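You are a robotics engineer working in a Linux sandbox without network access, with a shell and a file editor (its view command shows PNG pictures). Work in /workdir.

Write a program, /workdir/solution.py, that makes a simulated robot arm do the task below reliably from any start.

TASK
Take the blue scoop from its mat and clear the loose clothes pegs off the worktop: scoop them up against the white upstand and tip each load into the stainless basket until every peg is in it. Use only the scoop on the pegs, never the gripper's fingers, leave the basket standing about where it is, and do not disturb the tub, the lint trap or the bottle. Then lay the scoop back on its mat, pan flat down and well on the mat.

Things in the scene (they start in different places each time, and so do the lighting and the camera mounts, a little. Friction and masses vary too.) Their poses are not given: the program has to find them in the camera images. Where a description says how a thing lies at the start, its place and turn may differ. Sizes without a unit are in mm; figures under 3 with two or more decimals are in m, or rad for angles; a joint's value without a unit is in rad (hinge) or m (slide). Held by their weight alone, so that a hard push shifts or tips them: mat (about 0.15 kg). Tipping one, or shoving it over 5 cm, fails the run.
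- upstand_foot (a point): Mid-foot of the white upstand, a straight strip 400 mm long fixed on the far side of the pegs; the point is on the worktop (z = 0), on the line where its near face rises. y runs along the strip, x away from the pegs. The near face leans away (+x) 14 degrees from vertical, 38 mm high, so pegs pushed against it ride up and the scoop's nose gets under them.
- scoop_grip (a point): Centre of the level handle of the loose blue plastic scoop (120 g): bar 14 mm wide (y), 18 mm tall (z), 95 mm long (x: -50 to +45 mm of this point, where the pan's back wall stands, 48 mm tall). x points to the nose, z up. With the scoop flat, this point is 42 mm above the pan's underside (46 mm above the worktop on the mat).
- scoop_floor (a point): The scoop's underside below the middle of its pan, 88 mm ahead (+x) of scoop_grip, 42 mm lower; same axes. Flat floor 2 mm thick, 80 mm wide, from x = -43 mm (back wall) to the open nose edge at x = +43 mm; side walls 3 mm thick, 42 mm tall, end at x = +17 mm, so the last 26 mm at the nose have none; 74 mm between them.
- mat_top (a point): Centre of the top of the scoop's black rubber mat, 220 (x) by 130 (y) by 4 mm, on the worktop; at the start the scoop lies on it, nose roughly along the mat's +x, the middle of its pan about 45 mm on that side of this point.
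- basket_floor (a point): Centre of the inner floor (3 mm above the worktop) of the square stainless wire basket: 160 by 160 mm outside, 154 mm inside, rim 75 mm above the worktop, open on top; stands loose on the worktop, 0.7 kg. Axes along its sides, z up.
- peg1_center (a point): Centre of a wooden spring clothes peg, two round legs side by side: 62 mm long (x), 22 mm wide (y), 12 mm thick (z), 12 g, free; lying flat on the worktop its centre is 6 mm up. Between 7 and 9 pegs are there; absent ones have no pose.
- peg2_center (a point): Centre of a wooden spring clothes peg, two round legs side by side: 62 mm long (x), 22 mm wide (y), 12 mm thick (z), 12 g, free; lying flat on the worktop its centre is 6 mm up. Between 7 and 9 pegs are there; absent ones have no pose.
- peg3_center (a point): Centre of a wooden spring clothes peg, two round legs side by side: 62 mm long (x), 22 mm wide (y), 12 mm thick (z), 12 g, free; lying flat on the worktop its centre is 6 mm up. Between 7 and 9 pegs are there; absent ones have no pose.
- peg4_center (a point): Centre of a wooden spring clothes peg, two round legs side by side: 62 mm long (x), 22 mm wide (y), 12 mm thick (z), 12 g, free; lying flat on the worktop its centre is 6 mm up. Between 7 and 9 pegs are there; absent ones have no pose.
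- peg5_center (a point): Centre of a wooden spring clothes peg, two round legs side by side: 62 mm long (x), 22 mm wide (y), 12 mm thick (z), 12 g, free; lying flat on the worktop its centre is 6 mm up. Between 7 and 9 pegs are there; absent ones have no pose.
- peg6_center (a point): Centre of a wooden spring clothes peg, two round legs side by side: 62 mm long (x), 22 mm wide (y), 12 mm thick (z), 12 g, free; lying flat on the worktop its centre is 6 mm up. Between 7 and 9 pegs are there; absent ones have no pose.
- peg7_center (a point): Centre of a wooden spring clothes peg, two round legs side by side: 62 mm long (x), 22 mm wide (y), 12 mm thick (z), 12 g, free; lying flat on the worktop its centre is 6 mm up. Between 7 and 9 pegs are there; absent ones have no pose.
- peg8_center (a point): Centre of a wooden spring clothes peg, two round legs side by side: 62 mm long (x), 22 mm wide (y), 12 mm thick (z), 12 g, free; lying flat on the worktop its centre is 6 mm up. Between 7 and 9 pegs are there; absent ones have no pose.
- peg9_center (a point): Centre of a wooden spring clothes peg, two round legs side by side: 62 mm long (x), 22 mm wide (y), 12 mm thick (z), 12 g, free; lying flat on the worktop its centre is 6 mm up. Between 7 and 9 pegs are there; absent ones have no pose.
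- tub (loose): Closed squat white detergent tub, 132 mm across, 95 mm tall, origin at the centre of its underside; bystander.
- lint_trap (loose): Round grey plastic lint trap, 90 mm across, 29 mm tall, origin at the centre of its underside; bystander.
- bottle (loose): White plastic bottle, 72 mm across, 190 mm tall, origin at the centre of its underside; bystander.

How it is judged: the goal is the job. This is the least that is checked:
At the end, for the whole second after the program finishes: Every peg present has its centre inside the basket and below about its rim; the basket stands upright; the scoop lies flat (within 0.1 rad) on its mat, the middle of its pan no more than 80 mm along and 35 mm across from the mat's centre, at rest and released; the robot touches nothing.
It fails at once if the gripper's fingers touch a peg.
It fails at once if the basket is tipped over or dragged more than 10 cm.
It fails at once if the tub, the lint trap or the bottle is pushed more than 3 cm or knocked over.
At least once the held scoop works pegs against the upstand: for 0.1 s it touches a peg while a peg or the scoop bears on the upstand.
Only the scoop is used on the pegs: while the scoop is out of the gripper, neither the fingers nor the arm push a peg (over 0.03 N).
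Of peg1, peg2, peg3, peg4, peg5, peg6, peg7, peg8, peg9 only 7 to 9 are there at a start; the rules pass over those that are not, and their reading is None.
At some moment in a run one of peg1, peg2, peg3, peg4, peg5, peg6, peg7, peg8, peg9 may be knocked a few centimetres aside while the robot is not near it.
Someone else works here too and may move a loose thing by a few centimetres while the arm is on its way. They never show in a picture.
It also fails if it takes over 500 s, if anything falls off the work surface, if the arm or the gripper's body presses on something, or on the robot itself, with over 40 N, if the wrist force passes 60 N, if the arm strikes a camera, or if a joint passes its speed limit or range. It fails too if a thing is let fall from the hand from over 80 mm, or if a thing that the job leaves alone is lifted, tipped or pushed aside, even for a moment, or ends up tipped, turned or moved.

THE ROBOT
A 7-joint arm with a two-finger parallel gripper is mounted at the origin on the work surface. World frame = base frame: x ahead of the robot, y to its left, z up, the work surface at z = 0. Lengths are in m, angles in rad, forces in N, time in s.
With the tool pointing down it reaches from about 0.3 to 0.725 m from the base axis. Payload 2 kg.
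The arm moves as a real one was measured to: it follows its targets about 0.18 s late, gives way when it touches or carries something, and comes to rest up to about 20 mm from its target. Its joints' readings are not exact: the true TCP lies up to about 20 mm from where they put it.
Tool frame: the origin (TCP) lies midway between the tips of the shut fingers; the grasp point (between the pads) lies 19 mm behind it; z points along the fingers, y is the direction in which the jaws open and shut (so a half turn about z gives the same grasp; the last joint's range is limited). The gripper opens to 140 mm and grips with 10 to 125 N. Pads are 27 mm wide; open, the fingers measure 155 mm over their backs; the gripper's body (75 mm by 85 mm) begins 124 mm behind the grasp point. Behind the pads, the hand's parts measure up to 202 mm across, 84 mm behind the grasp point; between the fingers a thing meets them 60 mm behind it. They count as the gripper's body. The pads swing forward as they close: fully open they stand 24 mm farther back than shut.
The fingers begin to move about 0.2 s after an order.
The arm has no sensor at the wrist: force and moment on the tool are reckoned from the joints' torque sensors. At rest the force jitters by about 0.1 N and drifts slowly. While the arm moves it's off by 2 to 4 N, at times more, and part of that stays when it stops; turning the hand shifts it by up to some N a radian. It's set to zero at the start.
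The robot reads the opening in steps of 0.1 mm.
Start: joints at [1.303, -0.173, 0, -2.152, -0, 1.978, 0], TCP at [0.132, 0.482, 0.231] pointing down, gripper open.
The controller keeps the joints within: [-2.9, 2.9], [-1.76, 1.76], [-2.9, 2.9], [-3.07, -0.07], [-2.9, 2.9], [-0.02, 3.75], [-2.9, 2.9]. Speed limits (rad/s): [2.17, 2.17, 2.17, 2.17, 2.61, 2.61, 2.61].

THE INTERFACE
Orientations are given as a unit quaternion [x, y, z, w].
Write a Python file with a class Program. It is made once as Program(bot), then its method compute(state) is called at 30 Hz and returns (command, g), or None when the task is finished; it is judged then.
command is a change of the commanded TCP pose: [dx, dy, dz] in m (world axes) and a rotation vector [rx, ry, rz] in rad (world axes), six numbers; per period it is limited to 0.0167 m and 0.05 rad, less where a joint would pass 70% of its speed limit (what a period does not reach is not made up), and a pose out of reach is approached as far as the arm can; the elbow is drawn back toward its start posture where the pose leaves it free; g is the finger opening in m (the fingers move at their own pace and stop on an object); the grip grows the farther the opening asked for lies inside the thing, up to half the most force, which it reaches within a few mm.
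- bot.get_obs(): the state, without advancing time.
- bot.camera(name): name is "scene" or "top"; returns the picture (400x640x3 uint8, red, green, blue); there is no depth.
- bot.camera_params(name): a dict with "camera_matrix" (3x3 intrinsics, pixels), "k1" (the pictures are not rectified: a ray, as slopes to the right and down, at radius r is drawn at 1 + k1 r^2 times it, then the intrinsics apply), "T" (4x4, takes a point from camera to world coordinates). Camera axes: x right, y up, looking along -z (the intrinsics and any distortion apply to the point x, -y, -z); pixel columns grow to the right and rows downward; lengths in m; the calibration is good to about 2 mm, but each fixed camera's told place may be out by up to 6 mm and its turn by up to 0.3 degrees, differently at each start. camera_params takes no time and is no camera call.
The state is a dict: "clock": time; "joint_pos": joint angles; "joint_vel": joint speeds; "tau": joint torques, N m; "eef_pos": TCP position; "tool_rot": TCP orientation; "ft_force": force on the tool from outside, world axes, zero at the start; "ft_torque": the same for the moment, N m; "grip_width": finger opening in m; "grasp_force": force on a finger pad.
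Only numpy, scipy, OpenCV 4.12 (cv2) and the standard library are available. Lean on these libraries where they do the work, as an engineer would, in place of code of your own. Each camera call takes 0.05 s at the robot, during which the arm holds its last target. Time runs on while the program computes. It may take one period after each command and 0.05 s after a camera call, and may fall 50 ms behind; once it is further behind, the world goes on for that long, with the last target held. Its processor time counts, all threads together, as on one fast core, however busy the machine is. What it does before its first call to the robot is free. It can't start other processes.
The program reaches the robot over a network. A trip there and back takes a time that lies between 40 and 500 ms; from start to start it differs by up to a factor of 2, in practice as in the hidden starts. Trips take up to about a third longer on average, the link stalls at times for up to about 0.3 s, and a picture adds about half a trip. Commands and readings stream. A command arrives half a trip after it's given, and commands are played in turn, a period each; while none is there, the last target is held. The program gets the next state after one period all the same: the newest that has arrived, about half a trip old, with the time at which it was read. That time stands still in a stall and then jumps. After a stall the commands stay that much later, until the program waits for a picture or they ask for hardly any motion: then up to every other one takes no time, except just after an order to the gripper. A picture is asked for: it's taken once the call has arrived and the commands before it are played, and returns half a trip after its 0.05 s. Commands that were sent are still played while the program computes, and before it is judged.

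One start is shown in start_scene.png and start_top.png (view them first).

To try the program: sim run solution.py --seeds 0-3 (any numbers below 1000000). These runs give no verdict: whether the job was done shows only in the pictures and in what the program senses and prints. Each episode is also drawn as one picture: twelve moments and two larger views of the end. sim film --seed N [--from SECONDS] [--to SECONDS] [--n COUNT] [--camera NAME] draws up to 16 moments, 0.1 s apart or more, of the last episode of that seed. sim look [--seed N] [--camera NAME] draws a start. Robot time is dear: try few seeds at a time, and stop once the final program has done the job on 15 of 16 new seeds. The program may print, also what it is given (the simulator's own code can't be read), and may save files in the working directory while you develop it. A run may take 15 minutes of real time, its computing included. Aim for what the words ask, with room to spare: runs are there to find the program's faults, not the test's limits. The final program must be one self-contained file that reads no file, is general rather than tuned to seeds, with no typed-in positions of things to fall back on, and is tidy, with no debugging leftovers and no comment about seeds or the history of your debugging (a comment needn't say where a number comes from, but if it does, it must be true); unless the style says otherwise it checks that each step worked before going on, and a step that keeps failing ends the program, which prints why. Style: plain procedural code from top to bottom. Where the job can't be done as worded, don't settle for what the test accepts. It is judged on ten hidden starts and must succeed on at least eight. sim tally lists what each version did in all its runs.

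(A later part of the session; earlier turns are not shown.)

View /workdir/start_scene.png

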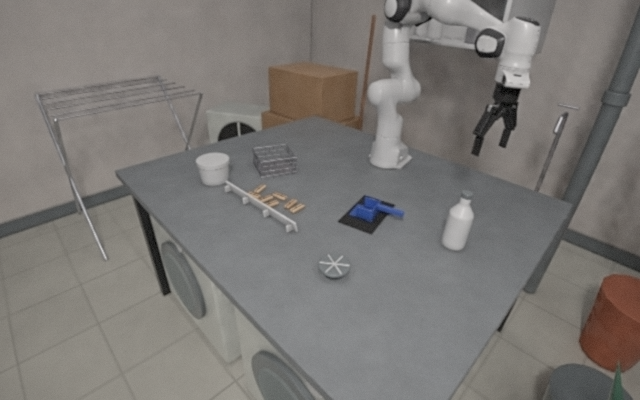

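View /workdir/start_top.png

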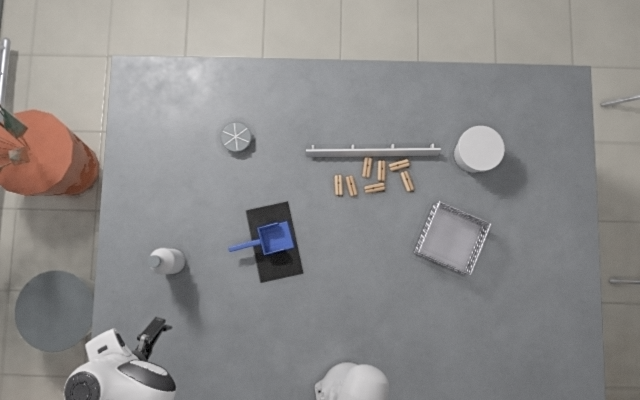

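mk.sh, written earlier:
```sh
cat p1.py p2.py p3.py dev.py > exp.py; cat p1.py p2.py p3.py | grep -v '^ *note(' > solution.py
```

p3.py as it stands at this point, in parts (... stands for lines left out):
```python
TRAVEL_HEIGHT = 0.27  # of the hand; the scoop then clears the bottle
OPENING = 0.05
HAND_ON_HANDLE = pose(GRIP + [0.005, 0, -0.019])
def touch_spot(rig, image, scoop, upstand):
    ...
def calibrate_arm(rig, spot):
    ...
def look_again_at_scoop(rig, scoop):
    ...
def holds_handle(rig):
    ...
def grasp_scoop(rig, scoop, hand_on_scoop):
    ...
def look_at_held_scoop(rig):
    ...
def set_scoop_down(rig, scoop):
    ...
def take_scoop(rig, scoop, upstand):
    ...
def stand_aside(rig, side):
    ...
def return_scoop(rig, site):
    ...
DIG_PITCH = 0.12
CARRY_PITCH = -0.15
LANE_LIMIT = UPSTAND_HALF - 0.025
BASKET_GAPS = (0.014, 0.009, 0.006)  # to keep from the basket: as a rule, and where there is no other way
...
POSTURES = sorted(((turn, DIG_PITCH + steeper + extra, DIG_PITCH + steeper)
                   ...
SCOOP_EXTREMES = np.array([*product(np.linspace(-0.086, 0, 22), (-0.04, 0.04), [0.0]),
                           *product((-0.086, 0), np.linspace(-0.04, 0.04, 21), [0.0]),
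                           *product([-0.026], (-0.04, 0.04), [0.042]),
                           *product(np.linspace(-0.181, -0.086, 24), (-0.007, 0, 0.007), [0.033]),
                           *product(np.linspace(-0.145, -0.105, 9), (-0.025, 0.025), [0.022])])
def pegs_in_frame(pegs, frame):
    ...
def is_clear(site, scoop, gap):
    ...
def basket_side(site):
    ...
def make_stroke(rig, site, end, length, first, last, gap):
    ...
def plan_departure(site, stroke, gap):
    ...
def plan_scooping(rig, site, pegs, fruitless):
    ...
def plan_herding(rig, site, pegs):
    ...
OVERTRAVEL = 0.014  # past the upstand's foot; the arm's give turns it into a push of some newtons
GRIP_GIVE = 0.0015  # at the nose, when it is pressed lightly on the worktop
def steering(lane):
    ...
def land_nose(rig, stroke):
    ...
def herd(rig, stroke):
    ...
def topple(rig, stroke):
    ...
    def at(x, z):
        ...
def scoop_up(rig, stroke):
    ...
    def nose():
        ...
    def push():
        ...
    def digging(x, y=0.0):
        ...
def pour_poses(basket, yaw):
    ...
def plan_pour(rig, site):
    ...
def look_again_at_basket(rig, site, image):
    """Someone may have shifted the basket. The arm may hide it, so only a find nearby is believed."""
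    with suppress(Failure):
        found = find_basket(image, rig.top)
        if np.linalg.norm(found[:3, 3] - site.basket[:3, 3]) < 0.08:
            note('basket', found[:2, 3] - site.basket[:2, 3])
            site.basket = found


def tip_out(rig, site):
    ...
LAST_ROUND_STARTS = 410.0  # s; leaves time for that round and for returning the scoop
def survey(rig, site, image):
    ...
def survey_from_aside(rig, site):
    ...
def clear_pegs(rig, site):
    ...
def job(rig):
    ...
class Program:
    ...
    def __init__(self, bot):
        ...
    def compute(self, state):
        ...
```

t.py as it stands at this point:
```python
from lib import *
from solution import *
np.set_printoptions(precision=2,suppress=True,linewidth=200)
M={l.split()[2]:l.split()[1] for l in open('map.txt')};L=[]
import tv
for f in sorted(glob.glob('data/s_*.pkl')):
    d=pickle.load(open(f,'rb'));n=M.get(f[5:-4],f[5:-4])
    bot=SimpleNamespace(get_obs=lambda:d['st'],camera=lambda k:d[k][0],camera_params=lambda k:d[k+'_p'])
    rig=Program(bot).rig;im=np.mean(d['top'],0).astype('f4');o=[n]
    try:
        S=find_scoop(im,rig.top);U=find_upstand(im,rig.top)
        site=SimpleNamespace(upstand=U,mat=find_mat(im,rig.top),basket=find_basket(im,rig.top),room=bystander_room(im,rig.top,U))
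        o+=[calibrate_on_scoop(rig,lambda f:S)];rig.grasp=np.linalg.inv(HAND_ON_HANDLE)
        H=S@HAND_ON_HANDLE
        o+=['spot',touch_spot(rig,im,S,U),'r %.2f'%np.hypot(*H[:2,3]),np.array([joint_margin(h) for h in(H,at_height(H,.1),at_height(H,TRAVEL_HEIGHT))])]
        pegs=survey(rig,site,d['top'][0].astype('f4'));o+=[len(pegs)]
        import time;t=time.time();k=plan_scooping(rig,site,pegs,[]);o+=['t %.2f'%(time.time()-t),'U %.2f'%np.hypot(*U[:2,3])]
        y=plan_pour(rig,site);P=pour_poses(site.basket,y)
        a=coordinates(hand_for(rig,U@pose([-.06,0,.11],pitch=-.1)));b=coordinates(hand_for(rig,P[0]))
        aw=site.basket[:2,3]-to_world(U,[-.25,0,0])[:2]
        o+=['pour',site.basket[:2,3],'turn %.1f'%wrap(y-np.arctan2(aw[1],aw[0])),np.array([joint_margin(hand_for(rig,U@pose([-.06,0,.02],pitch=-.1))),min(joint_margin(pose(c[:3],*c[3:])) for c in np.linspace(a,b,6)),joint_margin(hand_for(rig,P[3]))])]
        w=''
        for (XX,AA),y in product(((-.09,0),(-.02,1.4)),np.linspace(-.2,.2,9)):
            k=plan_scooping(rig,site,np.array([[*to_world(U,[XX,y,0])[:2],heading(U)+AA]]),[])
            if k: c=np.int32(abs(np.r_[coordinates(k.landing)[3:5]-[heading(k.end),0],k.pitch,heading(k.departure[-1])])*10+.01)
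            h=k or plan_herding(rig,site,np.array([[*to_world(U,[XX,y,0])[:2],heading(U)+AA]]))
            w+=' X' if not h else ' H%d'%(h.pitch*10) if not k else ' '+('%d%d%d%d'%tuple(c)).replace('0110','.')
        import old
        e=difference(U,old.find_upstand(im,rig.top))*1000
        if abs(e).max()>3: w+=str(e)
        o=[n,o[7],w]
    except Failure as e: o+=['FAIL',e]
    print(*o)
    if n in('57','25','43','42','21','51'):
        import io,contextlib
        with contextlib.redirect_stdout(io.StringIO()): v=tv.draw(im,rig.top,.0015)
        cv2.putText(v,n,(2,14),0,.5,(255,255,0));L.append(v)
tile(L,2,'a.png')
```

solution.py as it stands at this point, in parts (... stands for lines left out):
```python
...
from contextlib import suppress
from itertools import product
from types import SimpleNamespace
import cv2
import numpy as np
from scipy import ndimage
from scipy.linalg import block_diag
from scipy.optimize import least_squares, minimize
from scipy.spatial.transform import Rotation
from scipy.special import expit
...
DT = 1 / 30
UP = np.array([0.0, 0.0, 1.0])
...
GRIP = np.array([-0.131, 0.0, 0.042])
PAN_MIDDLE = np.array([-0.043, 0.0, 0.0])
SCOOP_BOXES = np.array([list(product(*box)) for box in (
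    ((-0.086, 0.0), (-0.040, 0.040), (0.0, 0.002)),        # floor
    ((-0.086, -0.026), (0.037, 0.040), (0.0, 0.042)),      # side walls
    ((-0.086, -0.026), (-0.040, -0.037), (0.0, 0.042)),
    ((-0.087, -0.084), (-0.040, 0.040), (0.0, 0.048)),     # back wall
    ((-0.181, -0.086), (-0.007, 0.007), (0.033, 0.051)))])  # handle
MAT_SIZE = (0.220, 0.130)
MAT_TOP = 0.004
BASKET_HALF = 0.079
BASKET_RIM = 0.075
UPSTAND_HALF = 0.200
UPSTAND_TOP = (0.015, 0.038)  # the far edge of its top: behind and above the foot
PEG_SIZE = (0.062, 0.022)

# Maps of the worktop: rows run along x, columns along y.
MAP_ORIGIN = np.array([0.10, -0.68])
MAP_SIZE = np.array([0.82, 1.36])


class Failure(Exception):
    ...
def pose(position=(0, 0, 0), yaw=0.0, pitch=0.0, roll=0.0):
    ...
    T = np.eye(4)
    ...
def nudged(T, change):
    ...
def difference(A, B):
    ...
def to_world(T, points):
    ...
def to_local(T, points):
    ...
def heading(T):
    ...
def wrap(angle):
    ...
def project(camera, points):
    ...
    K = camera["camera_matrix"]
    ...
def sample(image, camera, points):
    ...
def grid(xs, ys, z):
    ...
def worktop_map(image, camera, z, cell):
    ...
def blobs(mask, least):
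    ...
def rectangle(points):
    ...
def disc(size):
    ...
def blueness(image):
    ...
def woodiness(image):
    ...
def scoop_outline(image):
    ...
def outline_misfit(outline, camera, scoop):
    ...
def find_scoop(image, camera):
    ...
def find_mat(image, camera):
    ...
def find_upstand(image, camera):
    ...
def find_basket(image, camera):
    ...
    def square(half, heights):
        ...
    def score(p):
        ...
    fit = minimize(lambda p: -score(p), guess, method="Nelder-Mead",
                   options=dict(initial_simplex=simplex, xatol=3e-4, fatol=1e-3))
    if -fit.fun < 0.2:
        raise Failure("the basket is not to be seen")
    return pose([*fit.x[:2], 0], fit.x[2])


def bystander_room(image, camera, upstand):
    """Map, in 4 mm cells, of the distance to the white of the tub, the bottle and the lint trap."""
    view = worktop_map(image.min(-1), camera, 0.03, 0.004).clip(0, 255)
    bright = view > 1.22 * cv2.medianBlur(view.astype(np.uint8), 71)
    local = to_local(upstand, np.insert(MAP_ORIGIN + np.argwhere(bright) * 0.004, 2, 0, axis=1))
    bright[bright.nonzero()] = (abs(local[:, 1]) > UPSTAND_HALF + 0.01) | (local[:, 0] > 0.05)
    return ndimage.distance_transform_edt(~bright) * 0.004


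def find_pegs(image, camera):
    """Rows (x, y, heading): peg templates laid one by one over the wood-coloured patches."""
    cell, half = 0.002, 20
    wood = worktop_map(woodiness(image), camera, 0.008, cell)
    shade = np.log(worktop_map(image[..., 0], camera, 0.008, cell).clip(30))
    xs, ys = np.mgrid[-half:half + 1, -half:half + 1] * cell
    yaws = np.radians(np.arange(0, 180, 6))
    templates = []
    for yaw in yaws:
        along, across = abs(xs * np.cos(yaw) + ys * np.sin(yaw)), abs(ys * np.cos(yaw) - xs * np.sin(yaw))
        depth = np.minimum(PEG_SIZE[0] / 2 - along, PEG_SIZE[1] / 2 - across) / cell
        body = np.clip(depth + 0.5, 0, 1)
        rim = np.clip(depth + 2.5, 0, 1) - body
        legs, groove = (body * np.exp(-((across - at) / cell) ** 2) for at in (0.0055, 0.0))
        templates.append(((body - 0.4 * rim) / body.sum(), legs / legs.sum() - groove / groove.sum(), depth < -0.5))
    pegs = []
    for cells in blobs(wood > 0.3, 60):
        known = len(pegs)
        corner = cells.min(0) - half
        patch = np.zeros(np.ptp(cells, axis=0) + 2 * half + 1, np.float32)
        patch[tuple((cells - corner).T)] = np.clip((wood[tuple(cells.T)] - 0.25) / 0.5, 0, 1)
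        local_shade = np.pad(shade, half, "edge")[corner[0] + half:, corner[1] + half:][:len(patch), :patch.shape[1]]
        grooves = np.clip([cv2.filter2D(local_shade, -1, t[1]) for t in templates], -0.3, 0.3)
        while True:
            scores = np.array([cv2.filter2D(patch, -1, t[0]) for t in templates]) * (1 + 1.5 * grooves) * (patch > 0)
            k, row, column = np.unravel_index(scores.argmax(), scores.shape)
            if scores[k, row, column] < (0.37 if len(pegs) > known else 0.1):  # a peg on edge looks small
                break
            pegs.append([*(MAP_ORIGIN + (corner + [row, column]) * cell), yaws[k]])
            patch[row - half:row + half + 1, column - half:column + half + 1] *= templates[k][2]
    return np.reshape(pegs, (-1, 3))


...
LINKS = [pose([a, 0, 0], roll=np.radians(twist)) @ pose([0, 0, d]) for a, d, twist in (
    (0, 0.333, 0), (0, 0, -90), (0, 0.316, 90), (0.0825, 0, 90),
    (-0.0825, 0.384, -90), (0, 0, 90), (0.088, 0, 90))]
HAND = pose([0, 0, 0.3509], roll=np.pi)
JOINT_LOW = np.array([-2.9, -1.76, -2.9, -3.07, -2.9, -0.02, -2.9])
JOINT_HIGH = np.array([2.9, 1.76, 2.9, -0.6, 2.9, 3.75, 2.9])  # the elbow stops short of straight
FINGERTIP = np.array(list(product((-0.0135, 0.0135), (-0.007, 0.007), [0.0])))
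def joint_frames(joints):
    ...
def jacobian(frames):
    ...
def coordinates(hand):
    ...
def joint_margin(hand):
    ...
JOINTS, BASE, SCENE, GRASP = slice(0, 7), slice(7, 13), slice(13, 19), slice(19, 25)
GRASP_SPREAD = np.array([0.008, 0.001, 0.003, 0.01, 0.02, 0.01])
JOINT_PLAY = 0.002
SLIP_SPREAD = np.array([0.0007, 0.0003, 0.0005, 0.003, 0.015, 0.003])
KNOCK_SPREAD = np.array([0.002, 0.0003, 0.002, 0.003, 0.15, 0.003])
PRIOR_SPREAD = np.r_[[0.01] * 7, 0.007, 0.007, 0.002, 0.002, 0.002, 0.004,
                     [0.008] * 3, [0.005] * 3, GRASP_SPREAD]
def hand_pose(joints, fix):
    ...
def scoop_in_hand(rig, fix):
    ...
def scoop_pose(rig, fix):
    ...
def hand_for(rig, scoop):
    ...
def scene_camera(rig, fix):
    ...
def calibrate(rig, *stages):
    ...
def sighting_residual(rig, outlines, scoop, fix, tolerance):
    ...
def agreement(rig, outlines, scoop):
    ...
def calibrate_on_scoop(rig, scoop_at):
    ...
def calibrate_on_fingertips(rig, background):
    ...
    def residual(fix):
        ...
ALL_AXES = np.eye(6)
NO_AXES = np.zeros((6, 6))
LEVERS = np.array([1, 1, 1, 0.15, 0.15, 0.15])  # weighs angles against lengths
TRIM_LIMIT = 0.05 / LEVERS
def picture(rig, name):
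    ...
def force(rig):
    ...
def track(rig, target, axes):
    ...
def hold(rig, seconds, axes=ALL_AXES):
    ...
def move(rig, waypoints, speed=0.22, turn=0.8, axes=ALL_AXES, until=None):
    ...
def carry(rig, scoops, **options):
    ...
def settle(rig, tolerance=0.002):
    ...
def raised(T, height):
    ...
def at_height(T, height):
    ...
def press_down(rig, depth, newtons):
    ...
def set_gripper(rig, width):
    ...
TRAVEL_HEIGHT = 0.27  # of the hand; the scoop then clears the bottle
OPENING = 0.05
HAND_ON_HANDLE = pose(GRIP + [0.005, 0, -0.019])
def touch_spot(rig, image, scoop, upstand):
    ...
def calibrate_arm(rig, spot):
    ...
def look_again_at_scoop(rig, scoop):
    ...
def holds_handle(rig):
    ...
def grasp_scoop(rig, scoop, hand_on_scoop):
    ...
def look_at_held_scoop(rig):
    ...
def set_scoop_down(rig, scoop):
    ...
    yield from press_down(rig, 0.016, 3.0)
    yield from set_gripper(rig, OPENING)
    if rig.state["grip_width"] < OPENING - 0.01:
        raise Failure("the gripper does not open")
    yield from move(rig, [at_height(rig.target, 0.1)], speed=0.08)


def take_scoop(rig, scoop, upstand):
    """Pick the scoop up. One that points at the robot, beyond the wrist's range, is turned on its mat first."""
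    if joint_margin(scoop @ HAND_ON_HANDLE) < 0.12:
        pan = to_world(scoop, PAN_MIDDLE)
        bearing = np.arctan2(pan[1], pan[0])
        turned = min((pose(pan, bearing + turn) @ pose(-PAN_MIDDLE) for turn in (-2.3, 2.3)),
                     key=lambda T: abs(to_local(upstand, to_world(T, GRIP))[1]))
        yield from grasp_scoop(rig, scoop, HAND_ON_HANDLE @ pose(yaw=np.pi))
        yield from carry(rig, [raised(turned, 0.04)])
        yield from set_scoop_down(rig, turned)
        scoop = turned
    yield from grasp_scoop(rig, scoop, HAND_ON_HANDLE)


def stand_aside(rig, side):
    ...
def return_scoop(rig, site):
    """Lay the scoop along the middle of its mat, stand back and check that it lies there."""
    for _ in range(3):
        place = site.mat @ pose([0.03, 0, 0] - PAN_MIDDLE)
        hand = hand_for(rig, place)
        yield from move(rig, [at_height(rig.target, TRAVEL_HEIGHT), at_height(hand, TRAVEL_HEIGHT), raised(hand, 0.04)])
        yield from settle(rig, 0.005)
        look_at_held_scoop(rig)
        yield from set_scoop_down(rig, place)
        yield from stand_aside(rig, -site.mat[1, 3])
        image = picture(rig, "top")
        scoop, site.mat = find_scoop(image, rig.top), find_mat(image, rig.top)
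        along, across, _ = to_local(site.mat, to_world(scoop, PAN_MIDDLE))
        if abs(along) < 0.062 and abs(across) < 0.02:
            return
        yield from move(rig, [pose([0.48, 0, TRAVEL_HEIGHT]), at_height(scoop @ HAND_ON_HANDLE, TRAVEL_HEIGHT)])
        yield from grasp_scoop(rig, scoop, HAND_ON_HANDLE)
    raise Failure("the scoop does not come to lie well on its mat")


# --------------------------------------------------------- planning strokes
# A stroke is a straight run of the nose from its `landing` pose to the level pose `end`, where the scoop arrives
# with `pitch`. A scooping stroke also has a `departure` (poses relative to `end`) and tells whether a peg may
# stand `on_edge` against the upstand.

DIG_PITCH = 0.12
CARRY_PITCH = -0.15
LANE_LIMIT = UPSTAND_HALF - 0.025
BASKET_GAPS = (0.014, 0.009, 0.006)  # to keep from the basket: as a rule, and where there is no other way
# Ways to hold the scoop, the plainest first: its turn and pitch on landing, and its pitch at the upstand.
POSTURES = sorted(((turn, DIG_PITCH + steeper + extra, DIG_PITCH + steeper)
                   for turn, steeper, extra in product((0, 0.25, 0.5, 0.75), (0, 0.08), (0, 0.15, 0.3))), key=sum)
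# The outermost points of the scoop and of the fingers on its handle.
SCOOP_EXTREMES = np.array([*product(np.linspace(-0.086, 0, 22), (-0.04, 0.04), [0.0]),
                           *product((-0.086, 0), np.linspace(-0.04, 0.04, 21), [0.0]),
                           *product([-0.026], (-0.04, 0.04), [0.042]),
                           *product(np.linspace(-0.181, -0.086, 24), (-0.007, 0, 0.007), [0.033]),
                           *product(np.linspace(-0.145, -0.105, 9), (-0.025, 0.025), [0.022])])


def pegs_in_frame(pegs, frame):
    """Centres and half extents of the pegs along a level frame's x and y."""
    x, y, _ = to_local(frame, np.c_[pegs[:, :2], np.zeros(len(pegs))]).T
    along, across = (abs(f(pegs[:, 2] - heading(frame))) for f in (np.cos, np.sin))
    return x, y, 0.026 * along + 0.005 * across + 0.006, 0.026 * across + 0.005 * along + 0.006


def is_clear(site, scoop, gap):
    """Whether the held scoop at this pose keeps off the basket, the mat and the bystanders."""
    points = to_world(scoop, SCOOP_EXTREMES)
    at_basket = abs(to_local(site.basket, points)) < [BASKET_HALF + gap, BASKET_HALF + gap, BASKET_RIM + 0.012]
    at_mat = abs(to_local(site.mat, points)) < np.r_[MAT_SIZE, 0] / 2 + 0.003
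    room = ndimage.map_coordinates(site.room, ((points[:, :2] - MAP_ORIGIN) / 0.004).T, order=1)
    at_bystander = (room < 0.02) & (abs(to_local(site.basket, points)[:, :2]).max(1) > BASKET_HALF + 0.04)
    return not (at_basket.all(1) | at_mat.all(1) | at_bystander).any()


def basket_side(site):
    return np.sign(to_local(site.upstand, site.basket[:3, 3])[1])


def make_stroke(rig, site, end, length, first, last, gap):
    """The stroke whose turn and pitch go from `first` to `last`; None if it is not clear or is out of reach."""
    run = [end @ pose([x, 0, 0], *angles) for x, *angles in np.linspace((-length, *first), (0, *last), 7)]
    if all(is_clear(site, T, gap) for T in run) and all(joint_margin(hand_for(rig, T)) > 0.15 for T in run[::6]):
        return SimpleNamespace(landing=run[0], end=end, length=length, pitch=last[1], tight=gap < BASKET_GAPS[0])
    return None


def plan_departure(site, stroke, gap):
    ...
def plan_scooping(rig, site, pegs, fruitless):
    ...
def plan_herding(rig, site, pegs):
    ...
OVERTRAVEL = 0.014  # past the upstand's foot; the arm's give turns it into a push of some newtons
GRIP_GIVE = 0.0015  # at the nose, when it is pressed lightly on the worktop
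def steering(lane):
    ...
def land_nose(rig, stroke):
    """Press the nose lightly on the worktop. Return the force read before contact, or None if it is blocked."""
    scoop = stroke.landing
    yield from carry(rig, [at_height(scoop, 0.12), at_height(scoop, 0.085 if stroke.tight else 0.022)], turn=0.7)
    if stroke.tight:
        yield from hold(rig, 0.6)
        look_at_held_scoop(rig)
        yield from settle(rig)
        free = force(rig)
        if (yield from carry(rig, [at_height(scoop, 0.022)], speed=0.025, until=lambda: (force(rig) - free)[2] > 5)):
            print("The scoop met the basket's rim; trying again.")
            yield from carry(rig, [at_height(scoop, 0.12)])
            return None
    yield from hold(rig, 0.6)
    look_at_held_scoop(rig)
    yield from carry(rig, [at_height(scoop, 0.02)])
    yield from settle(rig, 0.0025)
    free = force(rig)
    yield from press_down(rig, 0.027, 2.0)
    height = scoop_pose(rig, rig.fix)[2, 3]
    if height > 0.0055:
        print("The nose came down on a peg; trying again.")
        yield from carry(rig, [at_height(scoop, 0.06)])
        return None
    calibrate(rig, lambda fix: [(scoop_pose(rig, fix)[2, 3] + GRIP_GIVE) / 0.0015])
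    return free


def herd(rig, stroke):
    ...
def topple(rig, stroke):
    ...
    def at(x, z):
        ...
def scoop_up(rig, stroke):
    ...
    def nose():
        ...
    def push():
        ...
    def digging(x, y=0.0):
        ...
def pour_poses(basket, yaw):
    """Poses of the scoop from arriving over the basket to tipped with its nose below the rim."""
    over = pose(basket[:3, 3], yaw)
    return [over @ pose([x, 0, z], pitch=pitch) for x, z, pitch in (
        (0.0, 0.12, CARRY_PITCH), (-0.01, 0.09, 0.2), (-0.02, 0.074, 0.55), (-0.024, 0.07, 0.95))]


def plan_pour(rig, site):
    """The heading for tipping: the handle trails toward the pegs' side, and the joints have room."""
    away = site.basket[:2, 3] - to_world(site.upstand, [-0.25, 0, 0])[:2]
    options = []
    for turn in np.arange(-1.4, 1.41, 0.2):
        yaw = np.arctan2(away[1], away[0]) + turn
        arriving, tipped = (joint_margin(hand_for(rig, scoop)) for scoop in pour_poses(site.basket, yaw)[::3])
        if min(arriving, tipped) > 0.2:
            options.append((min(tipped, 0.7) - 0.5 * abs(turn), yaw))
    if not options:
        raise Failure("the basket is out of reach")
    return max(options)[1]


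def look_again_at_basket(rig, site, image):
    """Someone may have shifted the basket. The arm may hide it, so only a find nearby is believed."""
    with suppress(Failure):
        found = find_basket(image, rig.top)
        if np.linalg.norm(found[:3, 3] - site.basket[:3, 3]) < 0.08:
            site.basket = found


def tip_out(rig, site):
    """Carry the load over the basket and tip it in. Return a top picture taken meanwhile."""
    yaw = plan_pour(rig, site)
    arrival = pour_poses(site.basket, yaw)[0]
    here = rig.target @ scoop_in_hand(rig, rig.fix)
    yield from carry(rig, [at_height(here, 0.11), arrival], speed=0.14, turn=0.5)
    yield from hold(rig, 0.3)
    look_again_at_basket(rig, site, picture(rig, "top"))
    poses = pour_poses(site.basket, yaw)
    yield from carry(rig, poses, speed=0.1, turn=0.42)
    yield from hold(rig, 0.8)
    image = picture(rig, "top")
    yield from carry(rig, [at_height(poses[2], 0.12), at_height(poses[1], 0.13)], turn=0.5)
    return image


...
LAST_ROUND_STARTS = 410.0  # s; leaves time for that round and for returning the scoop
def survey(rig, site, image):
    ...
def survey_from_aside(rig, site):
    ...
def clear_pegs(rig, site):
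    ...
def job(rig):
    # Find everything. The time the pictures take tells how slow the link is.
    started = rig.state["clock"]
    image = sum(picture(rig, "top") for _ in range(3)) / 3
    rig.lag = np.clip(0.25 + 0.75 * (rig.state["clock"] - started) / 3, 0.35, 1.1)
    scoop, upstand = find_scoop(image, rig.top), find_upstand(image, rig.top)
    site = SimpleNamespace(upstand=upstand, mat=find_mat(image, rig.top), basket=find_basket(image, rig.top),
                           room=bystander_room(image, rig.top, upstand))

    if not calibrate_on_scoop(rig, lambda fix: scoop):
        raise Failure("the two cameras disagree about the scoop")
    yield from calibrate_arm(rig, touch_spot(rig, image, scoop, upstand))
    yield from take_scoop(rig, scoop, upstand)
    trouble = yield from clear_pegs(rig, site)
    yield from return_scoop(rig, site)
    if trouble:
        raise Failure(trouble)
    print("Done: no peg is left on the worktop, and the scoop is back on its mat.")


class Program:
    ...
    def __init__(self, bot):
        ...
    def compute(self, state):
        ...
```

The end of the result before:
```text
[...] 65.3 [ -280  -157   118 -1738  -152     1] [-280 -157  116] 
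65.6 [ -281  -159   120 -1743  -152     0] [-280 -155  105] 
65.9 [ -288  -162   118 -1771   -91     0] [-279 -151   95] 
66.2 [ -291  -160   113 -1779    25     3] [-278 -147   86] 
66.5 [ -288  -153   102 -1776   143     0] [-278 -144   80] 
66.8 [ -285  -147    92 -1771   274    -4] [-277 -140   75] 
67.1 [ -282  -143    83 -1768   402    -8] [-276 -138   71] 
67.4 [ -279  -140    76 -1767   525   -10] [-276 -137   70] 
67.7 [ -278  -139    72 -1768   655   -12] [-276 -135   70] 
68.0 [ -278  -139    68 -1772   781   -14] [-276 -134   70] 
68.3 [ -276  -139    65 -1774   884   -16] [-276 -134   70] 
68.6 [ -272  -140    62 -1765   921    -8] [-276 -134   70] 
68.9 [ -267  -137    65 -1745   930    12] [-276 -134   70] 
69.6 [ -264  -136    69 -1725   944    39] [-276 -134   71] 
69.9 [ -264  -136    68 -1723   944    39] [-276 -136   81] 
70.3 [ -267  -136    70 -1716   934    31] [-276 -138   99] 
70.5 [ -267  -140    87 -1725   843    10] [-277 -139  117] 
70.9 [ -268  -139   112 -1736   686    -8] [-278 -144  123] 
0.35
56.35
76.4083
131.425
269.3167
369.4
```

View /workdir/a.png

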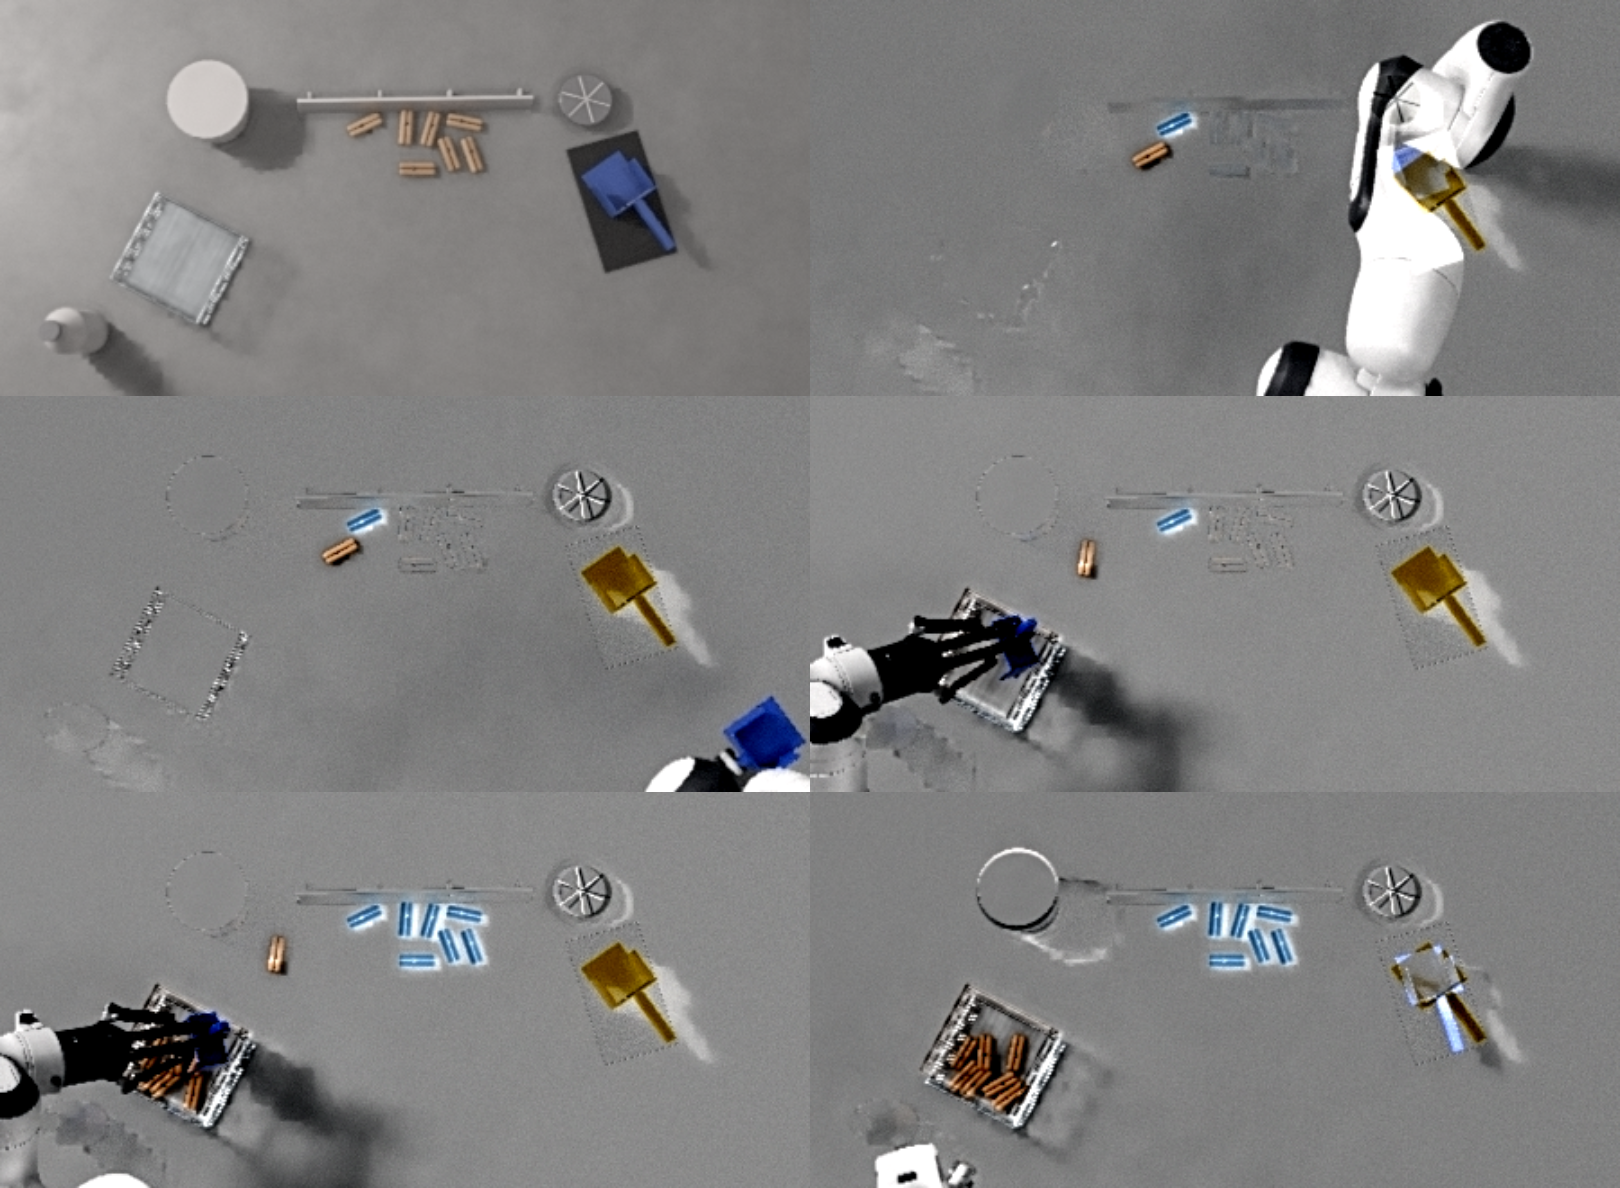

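```bash
cd /workdir; python3 - <<'E'
s=open('p1.py').read()
a=s.index('def bystander_room');b=s.index('def find_pegs')
s=s[:a]+'''def bystander_room(image, camera, upstand, basket):
    """Two maps, in 4 mm cells: the distance to any bystander, and to the tall ones (the tub and the bottle)."""
    grey = image.min(-1).astype(np.uint8)
    bright = (grey > 1.2 * cv2.medianBlur(grey, 101)).astype(np.uint8)
    for T, box in ((upstand, ((-0.008, 0.045), (-0.21, 0.21), (0, 0.04))),
                   (basket, ((-0.09, 0.09), (-0.09, 0.09), (0, BASKET_RIM)))):
        corners = project(camera, to_world(T, list(product(*box))))
        cv2.fillConvexPoly(bright, cv2.convexHull(np.rint(corners).astype(np.int32)), 0)
    low = worktop_map(bright * 255, camera, 0.029, 0.004) > 100
    tall = worktop_map(cv2.morphologyEx(bright, cv2.MORPH_OPEN, disc(9)) * 255, camera, TUB_HEIGHT, 0.004) > 100
    return [ndimage.distance_transform_edt(~taken) * 0.004 for taken in (low | tall, tall)]


def room_at(room, points):
    """The least distance from any of the points to a bystander."""
    return ndimage.map_coordinates(room, ((points[:, :2] - MAP_ORIGIN) / 0.004).T, order=1, mode="nearest").min()


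'''+s[b:]
s=s.replace("PEG_SIZE = ","TUB_HEIGHT = 0.095\nPEG_SIZE = ")
t=open('p3.py').read()
a=t.index('# The outermost points');b=t.index('\n\ndef pegs_in_frame')
s=s.replace("MAT_SIZE = ",t[a:b]+"MAT_SIZE = ",1);t=t[:a]+t[b:]
open('p1.py','w').write(s)
s=t
a=s.index('    room = ndimage.map_coordinates');b=s.index('\n\ndef basket_side')
s=s[:a]+"    return not (at_basket.all(1) | at_mat.all(1)).any() and room_at(site.room, points) > 0.025\n"+s[b:]
s=s.replace("        return SimpleNamespace(landing=run[0], end=end, length=length, pitch=last[1], tight=gap < BASKET_GAPS[0])",
"        tight = gap < BASKET_GAPS[0] or room_at(site.room, to_world(run[0], SCOOP_EXTREMES)) < 0.07\n        return SimpleNamespace(landing=run[0], end=end, length=length, pitch=last[1], tight=tight)")
s=s.replace("[at_height(scoop, 0.12), at_height(scoop, 0.085 if stroke.tight else 0.022)]","[at_height(scoop, 0.13), at_height(scoop, 0.12 if stroke.tight else 0.022)]")
s=s.replace("speed=0.025, until=lambda: (force(rig) - free)[2] > 5","speed=0.03, until=lambda: (force(rig) - free)[2] > 5").replace("met the basket's rim","met something on its way down")
a=s.index('def take_scoop');b=s.index('        yield from grasp_scoop(rig, scoop, HAND_ON_HANDLE @')
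s=s[:a]+'''def take_scoop(rig, site, scoop):
    """Pick the scoop up. One that points at the robot, beyond the wrist's range, is turned on its mat first."""
    def clearance(T):
        points = to_world(T, SCOOP_EXTREMES)
        to_upstand = (abs(to_local(site.upstand, points)[:, :2] - [0.02, 0]) - [0.02, UPSTAND_HALF]).max(1).min()
        return min(room_at(site.room, points), to_upstand)

    if joint_margin(scoop @ HAND_ON_HANDLE) < 0.12:
        bearing = np.arctan2(site.mat[1, 3], site.mat[0, 3])
        turned = max((pose(to_world(site.mat, [x, 0, 0]), bearing + turn) @ pose(-PAN_MIDDLE)
                      for x, turn in product((-0.04, 0, 0.04), (-2.3, 2.3))), key=clearance)
        if clearance(turned) < 0.035:
            raise Failure("there is no room to turn the scoop on its mat")
'''+s[b:]
s=s.replace("take_scoop(rig, scoop, upstand)","take_scoop(rig, site, scoop)")
s=s.replace('''basket=find_basket(image, rig.top),
                           room=bystander_room(image, rig.top, upstand))''','''basket=find_basket(image, rig.top))
    site.room, site.tall_room = bystander_room(image, rig.top, upstand, site.basket)''')
s=s.replace('''"""Poses of the scoop from arriving over the basket to tipped with its nose below the rim."""''','''"""Poses of the scoop from arriving over the basket to tipped. The nose is below the rim before pegs slide."""''')
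s=s.replace("(0.0, 0.12, CARRY_PITCH), (-0.01, 0.09, 0.2), (-0.02, 0.074, 0.55), (-0.024, 0.07, 0.95))]","(0.01, 0.11, CARRY_PITCH), (0.028, 0.08, 0.0), (0.025, 0.064, 0.16),\n        (0.01, 0.055, 0.35), (-0.008, 0.055, 0.55), (-0.02, 0.06, 0.95))]")
s=s.replace("CARRY_PITCH = -0.15","CARRY_PITCH = -0.12")
a=s.index('        arriving, tipped = ');b=s.index('    if not options')
s=s[:a]+'''        poses = pour_poses(site.basket, yaw)
        arriving, tipped = (joint_margin(hand_for(rig, scoop)) for scoop in (poses[0], poses[-1]))
        room = room_at(site.tall_room, to_world(poses[1], SCOOP_EXTREMES))
        if min(arriving, tipped) > 0.2:
            options.append((min(tipped, 0.7) - 0.5 * abs(turn) + 20 * min(room, 0.04), yaw))
'''+s[b:]
s=s.replace("the handle trails toward the pegs' side, and the joints have room","the handle trails toward the pegs' side, clear of the tub, and the joints have room")
a=s.index('def look_again_at_basket');b=s.index("            note('basket'")
s=s[:a]+'''def look_again_at_basket(rig, site, image, least_shift=0.0):
    """Someone may have shifted the basket. The arm may hide it, so only a find nearby is believed."""
    with suppress(Failure):
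        found = find_basket(image, rig.top)
        if least_shift <= np.linalg.norm(found[:3, 3] - site.basket[:3, 3]) < 0.08:
'''+s[b:]
s=s.replace('look_again_at_basket(rig, site, picture(rig, "top"))','look_again_at_basket(rig, site, picture(rig, "top"), least_shift=0.01)')
s=s.replace("    yield from carry(rig, poses, speed=0.1, turn=0.42)\n","    yield from carry(rig, poses[:3], speed=0.05, turn=0.25)\n    yield from hold(rig, 0.6)\n    yield from carry(rig, poses[3:], speed=0.1, turn=0.35)\n")
s=s.replace("[at_height(poses[2], 0.12), at_height(poses[1], 0.13)], turn=0.5","[at_height(poses[4], 0.075), at_height(poses[2], 0.1), at_height(poses[2], 0.13)], turn=0.5")
open('p3.py','w').write(s)
s=open('t.py').read()
s=s.replace(",room=bystander_room(im,rig.top,U))",");site.room,site.tall_room=bystander_room(im,rig.top,U,site.basket)")
s=s.replace("o=[n,o[7],w]","o=[n,'pourroom %.3f'%room_at(site.tall_room,to_world(P[1],SCOOP_EXTREMES)),'m %.2f'%joint_margin(hand_for(rig,P[-1])),w];next(take_scoop(rig,site,S))")
a=s.index("    if n in(");s=s[:a]+'''    v=worktop_map(im,rig.top,.06,.004).clip(0,255).astype('u1');v[abs(site.room-.024)<.002]=(0,255,0);v[abs(site.tall_room-.006)<.003]=(255,0,0);L.append(v[::-1,::-1][:170])
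tile(L[:30],5,'a.png')
'''
open('t.py','w').write(s)
E
sh mk.sh; awk 'length>120' solution.py; python3 t.py | sort -k3 | head -14;python3 t.py | grep FAIL
```

View /workdir/a.png

```text
56 pourroom 0.020 m 0.55  H9 . X X X X X X X X . X X X X X X X
s_66272 pourroom 0.037 m 0.75  H4 . X X X X X X X X . X X X X X X X
46 pourroom 0.085 m 0.84  H7 . X X X X X X H4 X . X X X X X X X
23 pourroom 0.096 m 0.83  H9 . . . . . . . H4 H4 . . . . . . . H9
s_57912 pourroom 0.099 m 0.84  X 0210 . H4 X X X . H4 X . . X X X X . X
34 pourroom 0.119 m 0.81  X X X X X X X H7 H9 X 2112 X X X X X X X
s_29331 pourroom 0.120 m 0.69  H7 . X X X X X . H4 X . X X X X X . X
58 pourroom 0.127 m 0.73  H4 . . . . . . 2110 H4 H4 . . . . . . . X
20 pourroom 0.130 m 0.72  H7 5112 X X X . . . X X 2112 X X X . . . X
s_72954 pourroom 0.130 m 0.80  H9 . . . . . . . H9 X . . . . . . . X
30 pourroom 0.130 m 0.84  H7 . X . . . . 5210 X X . X . . . . 2222 X
44 pourroom 0.132 m 1.03  X X X X X X X . H4 X X X X X X X . X
s_88072 pourroom 0.136 m 0.67  H9 . . . . . . . X X . . . . . . . X
55 pourroom 0.139 m 0.81  H4 . . . . . X X X H9 . . . . . X X X
```

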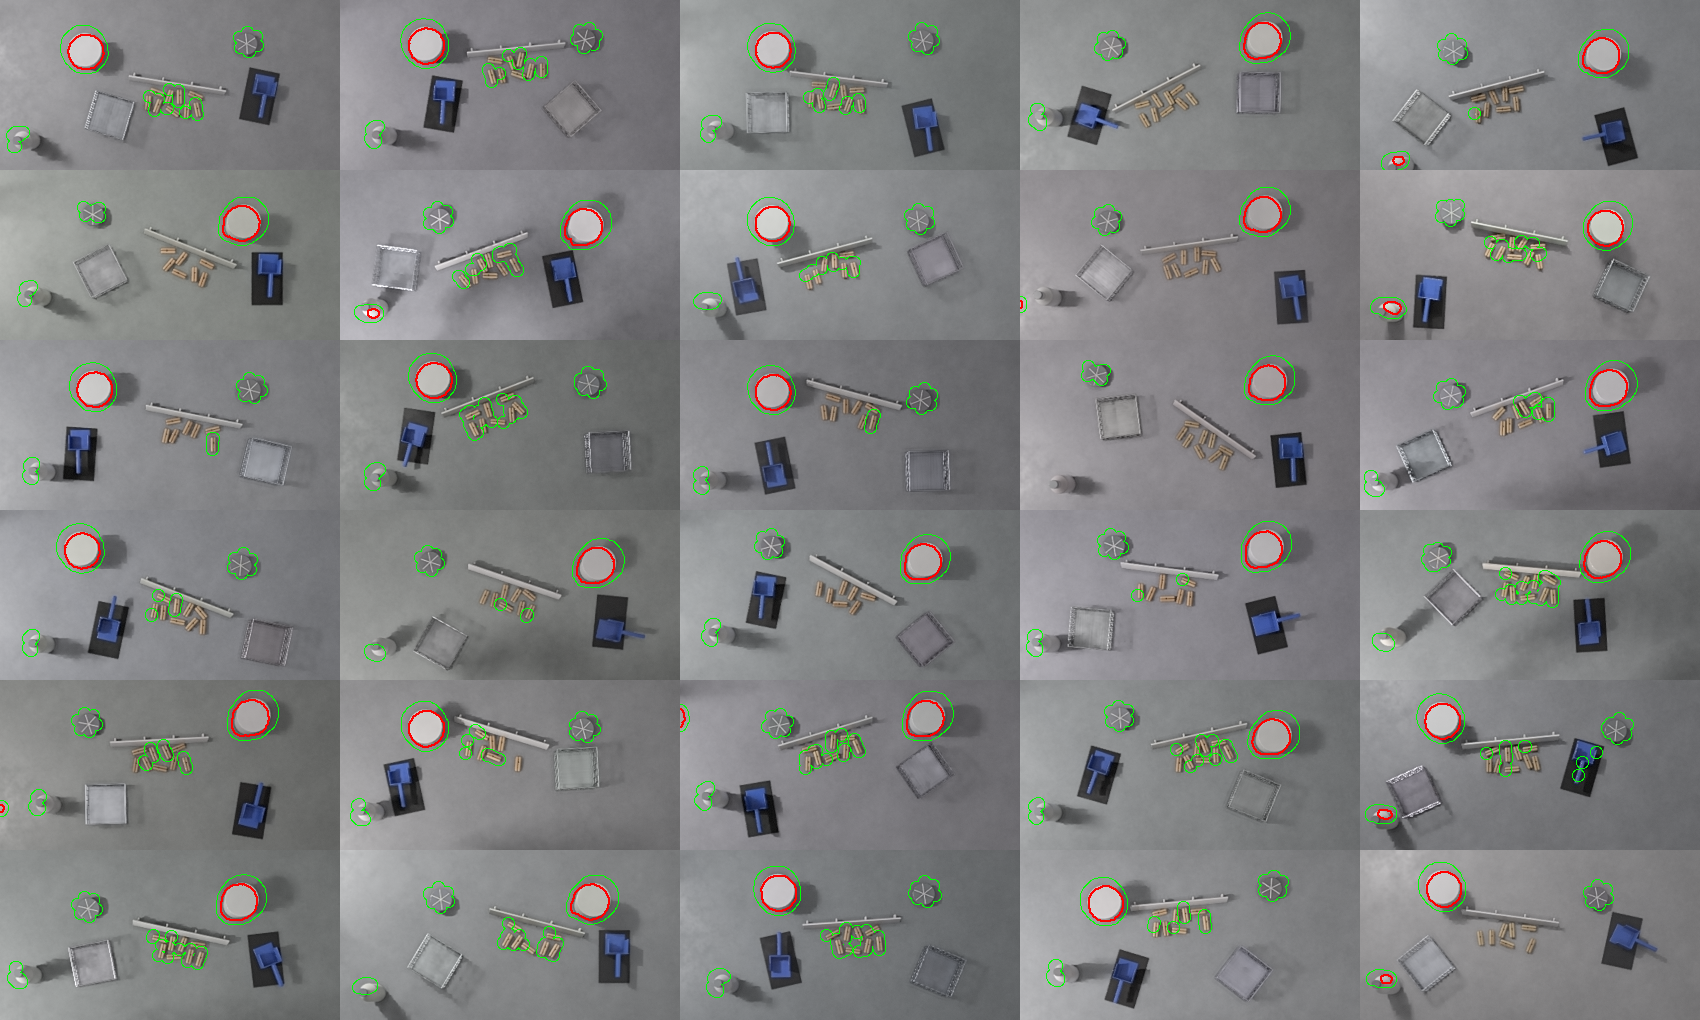

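```bash
cd /workdir; python3 - <<'E'
s=open('p1.py').read()
s=s.replace("    for T, box in ((upstand,","    bright[cv2.dilate(((woodiness(image) > 0.3) | (blueness(image) > 18)).astype(np.uint8), disc(9)) > 0] = 0\n    for T, box in ((upstand,")
s=s.replace("the distance to any bystander, and to the tall ones (the tub and the bottle).","the distance to the white of any bystander, and to broad white, like the tub's lid.").replace("Two maps, in 4 mm cells: the distance to the white of any bystander, and","Two maps in 4 mm cells: distance to the white of any bystander, and")
open('p1.py','w').write(s)
s=open('p3.py').read()
a=s.index('        turned = max(');b=s.index('        if clearance(turned)')
s=s[:a]+'''        places = [pose(to_world(site.mat, [x, 0, 0]), bearing + turn) @ pose(-PAN_MIDDLE)
                  for x, turn in product((-0.04, 0, 0.04), (-2.3, 2.3))]
        # Given room enough, the handle goes toward the middle of the worktop.
        turned = max(places, key=lambda T: min(clearance(T), 0.045) - 0.05 * abs(to_world(T, GRIP)[1]))
'''+s[b:]
open('p3.py','w').write(s)
E
sh mk.sh; awk 'length>120' solution.py; python3 t.py > t.txt; sort -k3 t.txt | head -4; grep -E 'FAIL' t.txt; awk '{for(i=8;i<=12;i++) if($i~/X|H/){print;break}}' t.txt
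cat exp.py - > exp2.py <<'E'

_tip=tip_out;_n=[0]
def tip_out(rig,site):
    _n[0]+=1
    if _n[0]==1:
        side=np.sign(site.basket[1,3])
        T=site.upstand@pose([-.09,side*.2,.03],side*1.4)
        yield from carry(rig,[at_height(rig.target@scoop_in_hand(rig,rig.fix),.06),at_height(T,.06),T@pose(pitch=.5),T@pose(pitch=.7)],speed=.1,turn=.4)
        yield from hold(rig,1)
        yield from carry(rig,[at_height(T,.11)],speed=.1,turn=.4)
    return (yield from _tip(rig,site))
_jm=joint_margin
def joint_margin(h): return min(_jm(h),0.1) if sys._getframe(1).f_code.co_name=='take_scoop' else _jm(h)
E
sim run exp2.py --seeds 9 > o2.txt; sim run exp.py --seeds 6,30,50,56 > o1.txt; cat o2.txt o1.txt | grep -vE 'pushed|cal|drawn'; sim tally | tail -2
```

```text
56 pourroom 0.020 m 0.55  H9 . . . . . . . X H9 . . . . . . . X
s_66272 pourroom 0.037 m 0.75  H4 . . . . . 0210 0410 H4 X . . . . . . . X
46 pourroom 0.085 m 0.84  H9 . . . . . . . H4 H4 . . . . . . . H4
23 pourroom 0.096 m 0.83  H9 . . . . . . . H4 H4 . . . . . . . H9
50 pourroom 0.543 m 0.99  H4 H9 H9 7110 . . . . H4 H4 H4 H4 2112 . . . . H7
42 pourroom 0.387 m 0.71  X X X 5110 . . . . H4 X X 2222 . . . . . H9
seed 9: ran (343.75 s, 6.88 s of it while the program computed)
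  peaks (forces smoothed over 0.04 s; joint_speed as a share of its limit): {'wrist_N': 15.56, 'joint_speed': 0.56}; upsets: ['peg7 knocked at 43.3 s', 'basket was moved 22 mm at 119.5 s']
  printed:
    1.3 lag 0.5771 [0.726 0.004] [0.474 0.398]
    83 s: 7 peg(s) on the worktop.
    82.9 PEGS 7 0.129 0.1185 [0.   0.12] 0.12 0.0 False
    103.2  wiggled -0.007 12.175
    120.4 basket [-0.013 -0.012]
    130 s: 7 peg(s) on the worktop.
    129.8 PEGS 7 -0.089 0.1313 [-0.    0.12] 0.12 0.0 False
    150.4  wiggled -0.0041 10.8713
    170 s: 6 peg(s) on the worktop.
    169.8 PEGS 6 -0.005 0.1311 [0.   0.12] 0.12 0.0 False
    206 s: 2 peg(s) on the worktop.
    205.7 PEGS 2 -0.097 0.065 [-0.    0.12] 0.12 0.0 False
    205.7 TOPPLE
    234.8  wiggled -0.0037 9.5749
    254 s: 1 peg(s) on the worktop.
    254.2 HERD 1 [-0.12  0.03  0.  ] 0.2302 0.9
    285 s: 1 peg(s) on the worktop.
    284.7 PEGS 1 0.017 0.1481 [0.   0.12] 0.12 0.0 False
    295.1 down [ 0.049 -1.059  3.687] -0.0031
    320 s: 1 peg(s) on the worktop.
    342.0 LAID 0.0315 0.0002
    Stopped: 1 peg(s) lie where the scoop cannot get at them.
    c94 l74 l75 c73 l60 l65 l54 c60 c75 c69 c77 c72 c41 c38 c83 c75
    data/r_72954.pkl margin [1.597 0.735 2.456 0.021 2.209 1.131 0.539] trim [0.013 0.011 0.012 0.028 0.031 0.034]
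1 run
seed 6: ran (306.3 s, 5.42 s of it while the program computed)
  peaks (forces smoothed over 0.04 s; joint_speed as a share of its limit): {'wrist_N': 20.13, 'joint_speed': 0.39}; upsets: ['peg1 knocked at 21.8 s']
  printed:
    2.1 lag 0.775 [ 0.707 -0.046] [0.399 0.375]
    44 s: 8 peg(s) on the worktop.
    43.8 PEGS 8 -0.125 0.1414 [-0.    0.12] 0.12 0.0 False
    53.6 down [0.418 2.001 3.266] -0.0044
    79 s: 7 peg(s) on the worktop.
    78.9 PEGS 7 -0.077 0.134 [0.   0.12] 0.12 0.0 False
    94.0 down [-0.834  0.062  4.067] -0.0042
    119 s: 6 peg(s) on the worktop.
    119.1 PEGS 6 0.109 0.1348 [-0.    0.12] 0.12 0.0 False
    155 s: 5 peg(s) on the worktop.
    154.9 PEGS 5 -0.003 0.1299 [0.   0.12] 0.12 0.0 False
    175.4  wiggled -0.0017 10.7034
    185.8 basket [0.007 0.008]
    195 s: 3 peg(s) on the worktop.
    195.5 PEGS 3 0.077 0.1231 [0.   0.12] 0.12 0.0 False
    195.5 TOPPLE
    243 s: 1 peg(s) on the worktop.
    243.3 PEGS 1 -0.071 0.0802 [0.   0.12] 0.12 0.0 False
    304.5 LAID 0.033 0.0023
    Done: no peg is left on the worktop, and the scoop is back on its mat.
    c94 l74 l67 c76 c66 c62 c67 c72 c65 c70 c73
    data/r_93689.pkl margin [1.597 0.886 2.434 0.493 2.358 1.131 1.587] trim [0.011 0.011 0.01  0.028 0.027 0.041]
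seed 30: ran (256.17 s, 5.82 s of it while the program computed)
  peaks (forces smoothed over 0.04 s; joint_speed as a share of its limit): {'wrist_N': 15.16, 'joint_speed': 0.39}
  printed:
    1.1 lag 0.5333 [0.647 0.021] [0.457 0.272]
    66 s: 7 peg(s) on the worktop.
    66.4 PEGS 7 0.129 0.1521 [0.5  0.12] 0.12 0.0 True
    81.2 down [-1.379 -0.401  2.003] -0.0042
    104 s: 6 peg(s) on the worktop.
    103.8 PEGS 6 0.053 0.1402 [-0.    0.12] 0.12 0.0 False
    137 s: 4 peg(s) on the worktop.
    136.7 PEGS 4 -0.115 0.1414 [0.   0.12] 0.12 0.0 False
    168 s: 3 peg(s) on the worktop.
    168.3 PEGS 3 -0.041 0.1375 [-0.    0.12] 0.12 0.0 False
    199 s: 1 peg(s) on the worktop.
    199.4 PEGS 1 -0.101 0.0798 [0.   0.12] 0.12 0.0 False
    254.4 LAID 0.0306 0.0012
    Done: no peg is left on the worktop, and the scoop is back on its mat.
    c95 l79 l85 c68 l79 l57 c61 c79 c92 c68 c64 c70 c71 c78
    data/r_70758.pkl margin [1.597 1.029 2.457 0.426 2.391 1.085 0.526] trim [0.01  0.01  0.012 0.034 0.033 0.039]
seed 50: ran (278.32 s, 7.74 s of it while the program computed)
  peaks (forces smoothed over 0.04 s; joint_speed as a share of its limit): {'wrist_N': 21.73, 'joint_speed': 0.45}
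  printed:
    1.8 lag 0.6958 [ 0.594 -0.108] [ 0.382 -0.293]
    46 s: 9 peg(s) on the worktop.
    45.7 PEGS 9 0.121 0.1381 [-0.    0.12] 0.12 0.0 False
    78 s: 8 peg(s) on the worktop.
    78.2 PEGS 8 0.063 0.1319 [-0.    0.12] 0.12 0.0 False
    114 s: 6 peg(s) on the worktop.
    113.8 PEGS 6 -0.001 0.1373 [-0.    0.12] 0.12 0.0 False
    131.6  wiggled -0.036 13.12
    136.5  wiggled -0.0022 9.7225
    155 s: 3 peg(s) on the worktop.
    155.5 HERD 3 [-0.089 -0.004  0.   ] 0.13 0.9
    177 s: 4 peg(s) on the worktop.
    177.5 PEGS 4 0.013 0.1466 [-0.    0.12] 0.12 0.0 False
    210 s: 1 peg(s) on the worktop.
    210.2 PEGS 1 -0.073 0.0706 [-0.75  0.2 ] 0.2 -0.5 True
    276.4 LAID 0.0321 -0.0009
    Done: no peg is left on the worktop, and the scoop is back on its mat.
    c87 l64 l67 c75 c71 c71 c72 c39 c71 c45 c55 c82
    data/r_65195.pkl margin [1.597 1.029 2.446 0.258 2.299 1.073 1.87 ] trim [0.012 0.008 0.011 0.033 0.033 0.026]
seed 56: ran (207.78 s, 5.22 s of it while the program computed)
  peaks (forces smoothed over 0.04 s; joint_speed as a share of its limit): {'wrist_N': 13.15, 'joint_speed': 0.33}
  printed:
    1.4 lag 0.5958 [ 0.653 -0.086] [ 0.546 -0.425]
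    41 s: 9 peg(s) on the worktop.
    41.1 PEGS 9 0.083 0.1358 [0.   0.12] 0.12 0.0 False
    50.9 down [-0.371  0.784  2.867] -0.0046
    75 s: 6 peg(s) on the worktop.
    75.3 PEGS 6 -0.085 0.1307 [0.   0.12] 0.12 0.0 False
    109 s: 3 peg(s) on the worktop.
    109.0 PEGS 3 0.009 0.1221 [0.   0.12] 0.12 0.0 False
    144 s: 1 peg(s) on the worktop.
    143.7 PEGS 1 -0.049 0.0836 [-0.    0.12] 0.12 0.0 False
    206.0 LAID 0.0336 0.0021
    Done: no peg is left on the worktop, and the scoop is back on its mat.
    c93 l73 l75 c84 c80 c68 c77 c78 c83
    data/r_77006.pkl margin [1.597 0.953 2.48  0.439 2.243 1.098 1.217] trim [0.013 0.012 0.011 0.027 0.034 0.031]
4 run
version 15, exp.py: 4 runs, on seeds 6,30,50,56; peak wrist force 22 N, highest fall 31 mm, largest shift of a thing to be left alone 0 mm
The program as it stands hasn't run.
```

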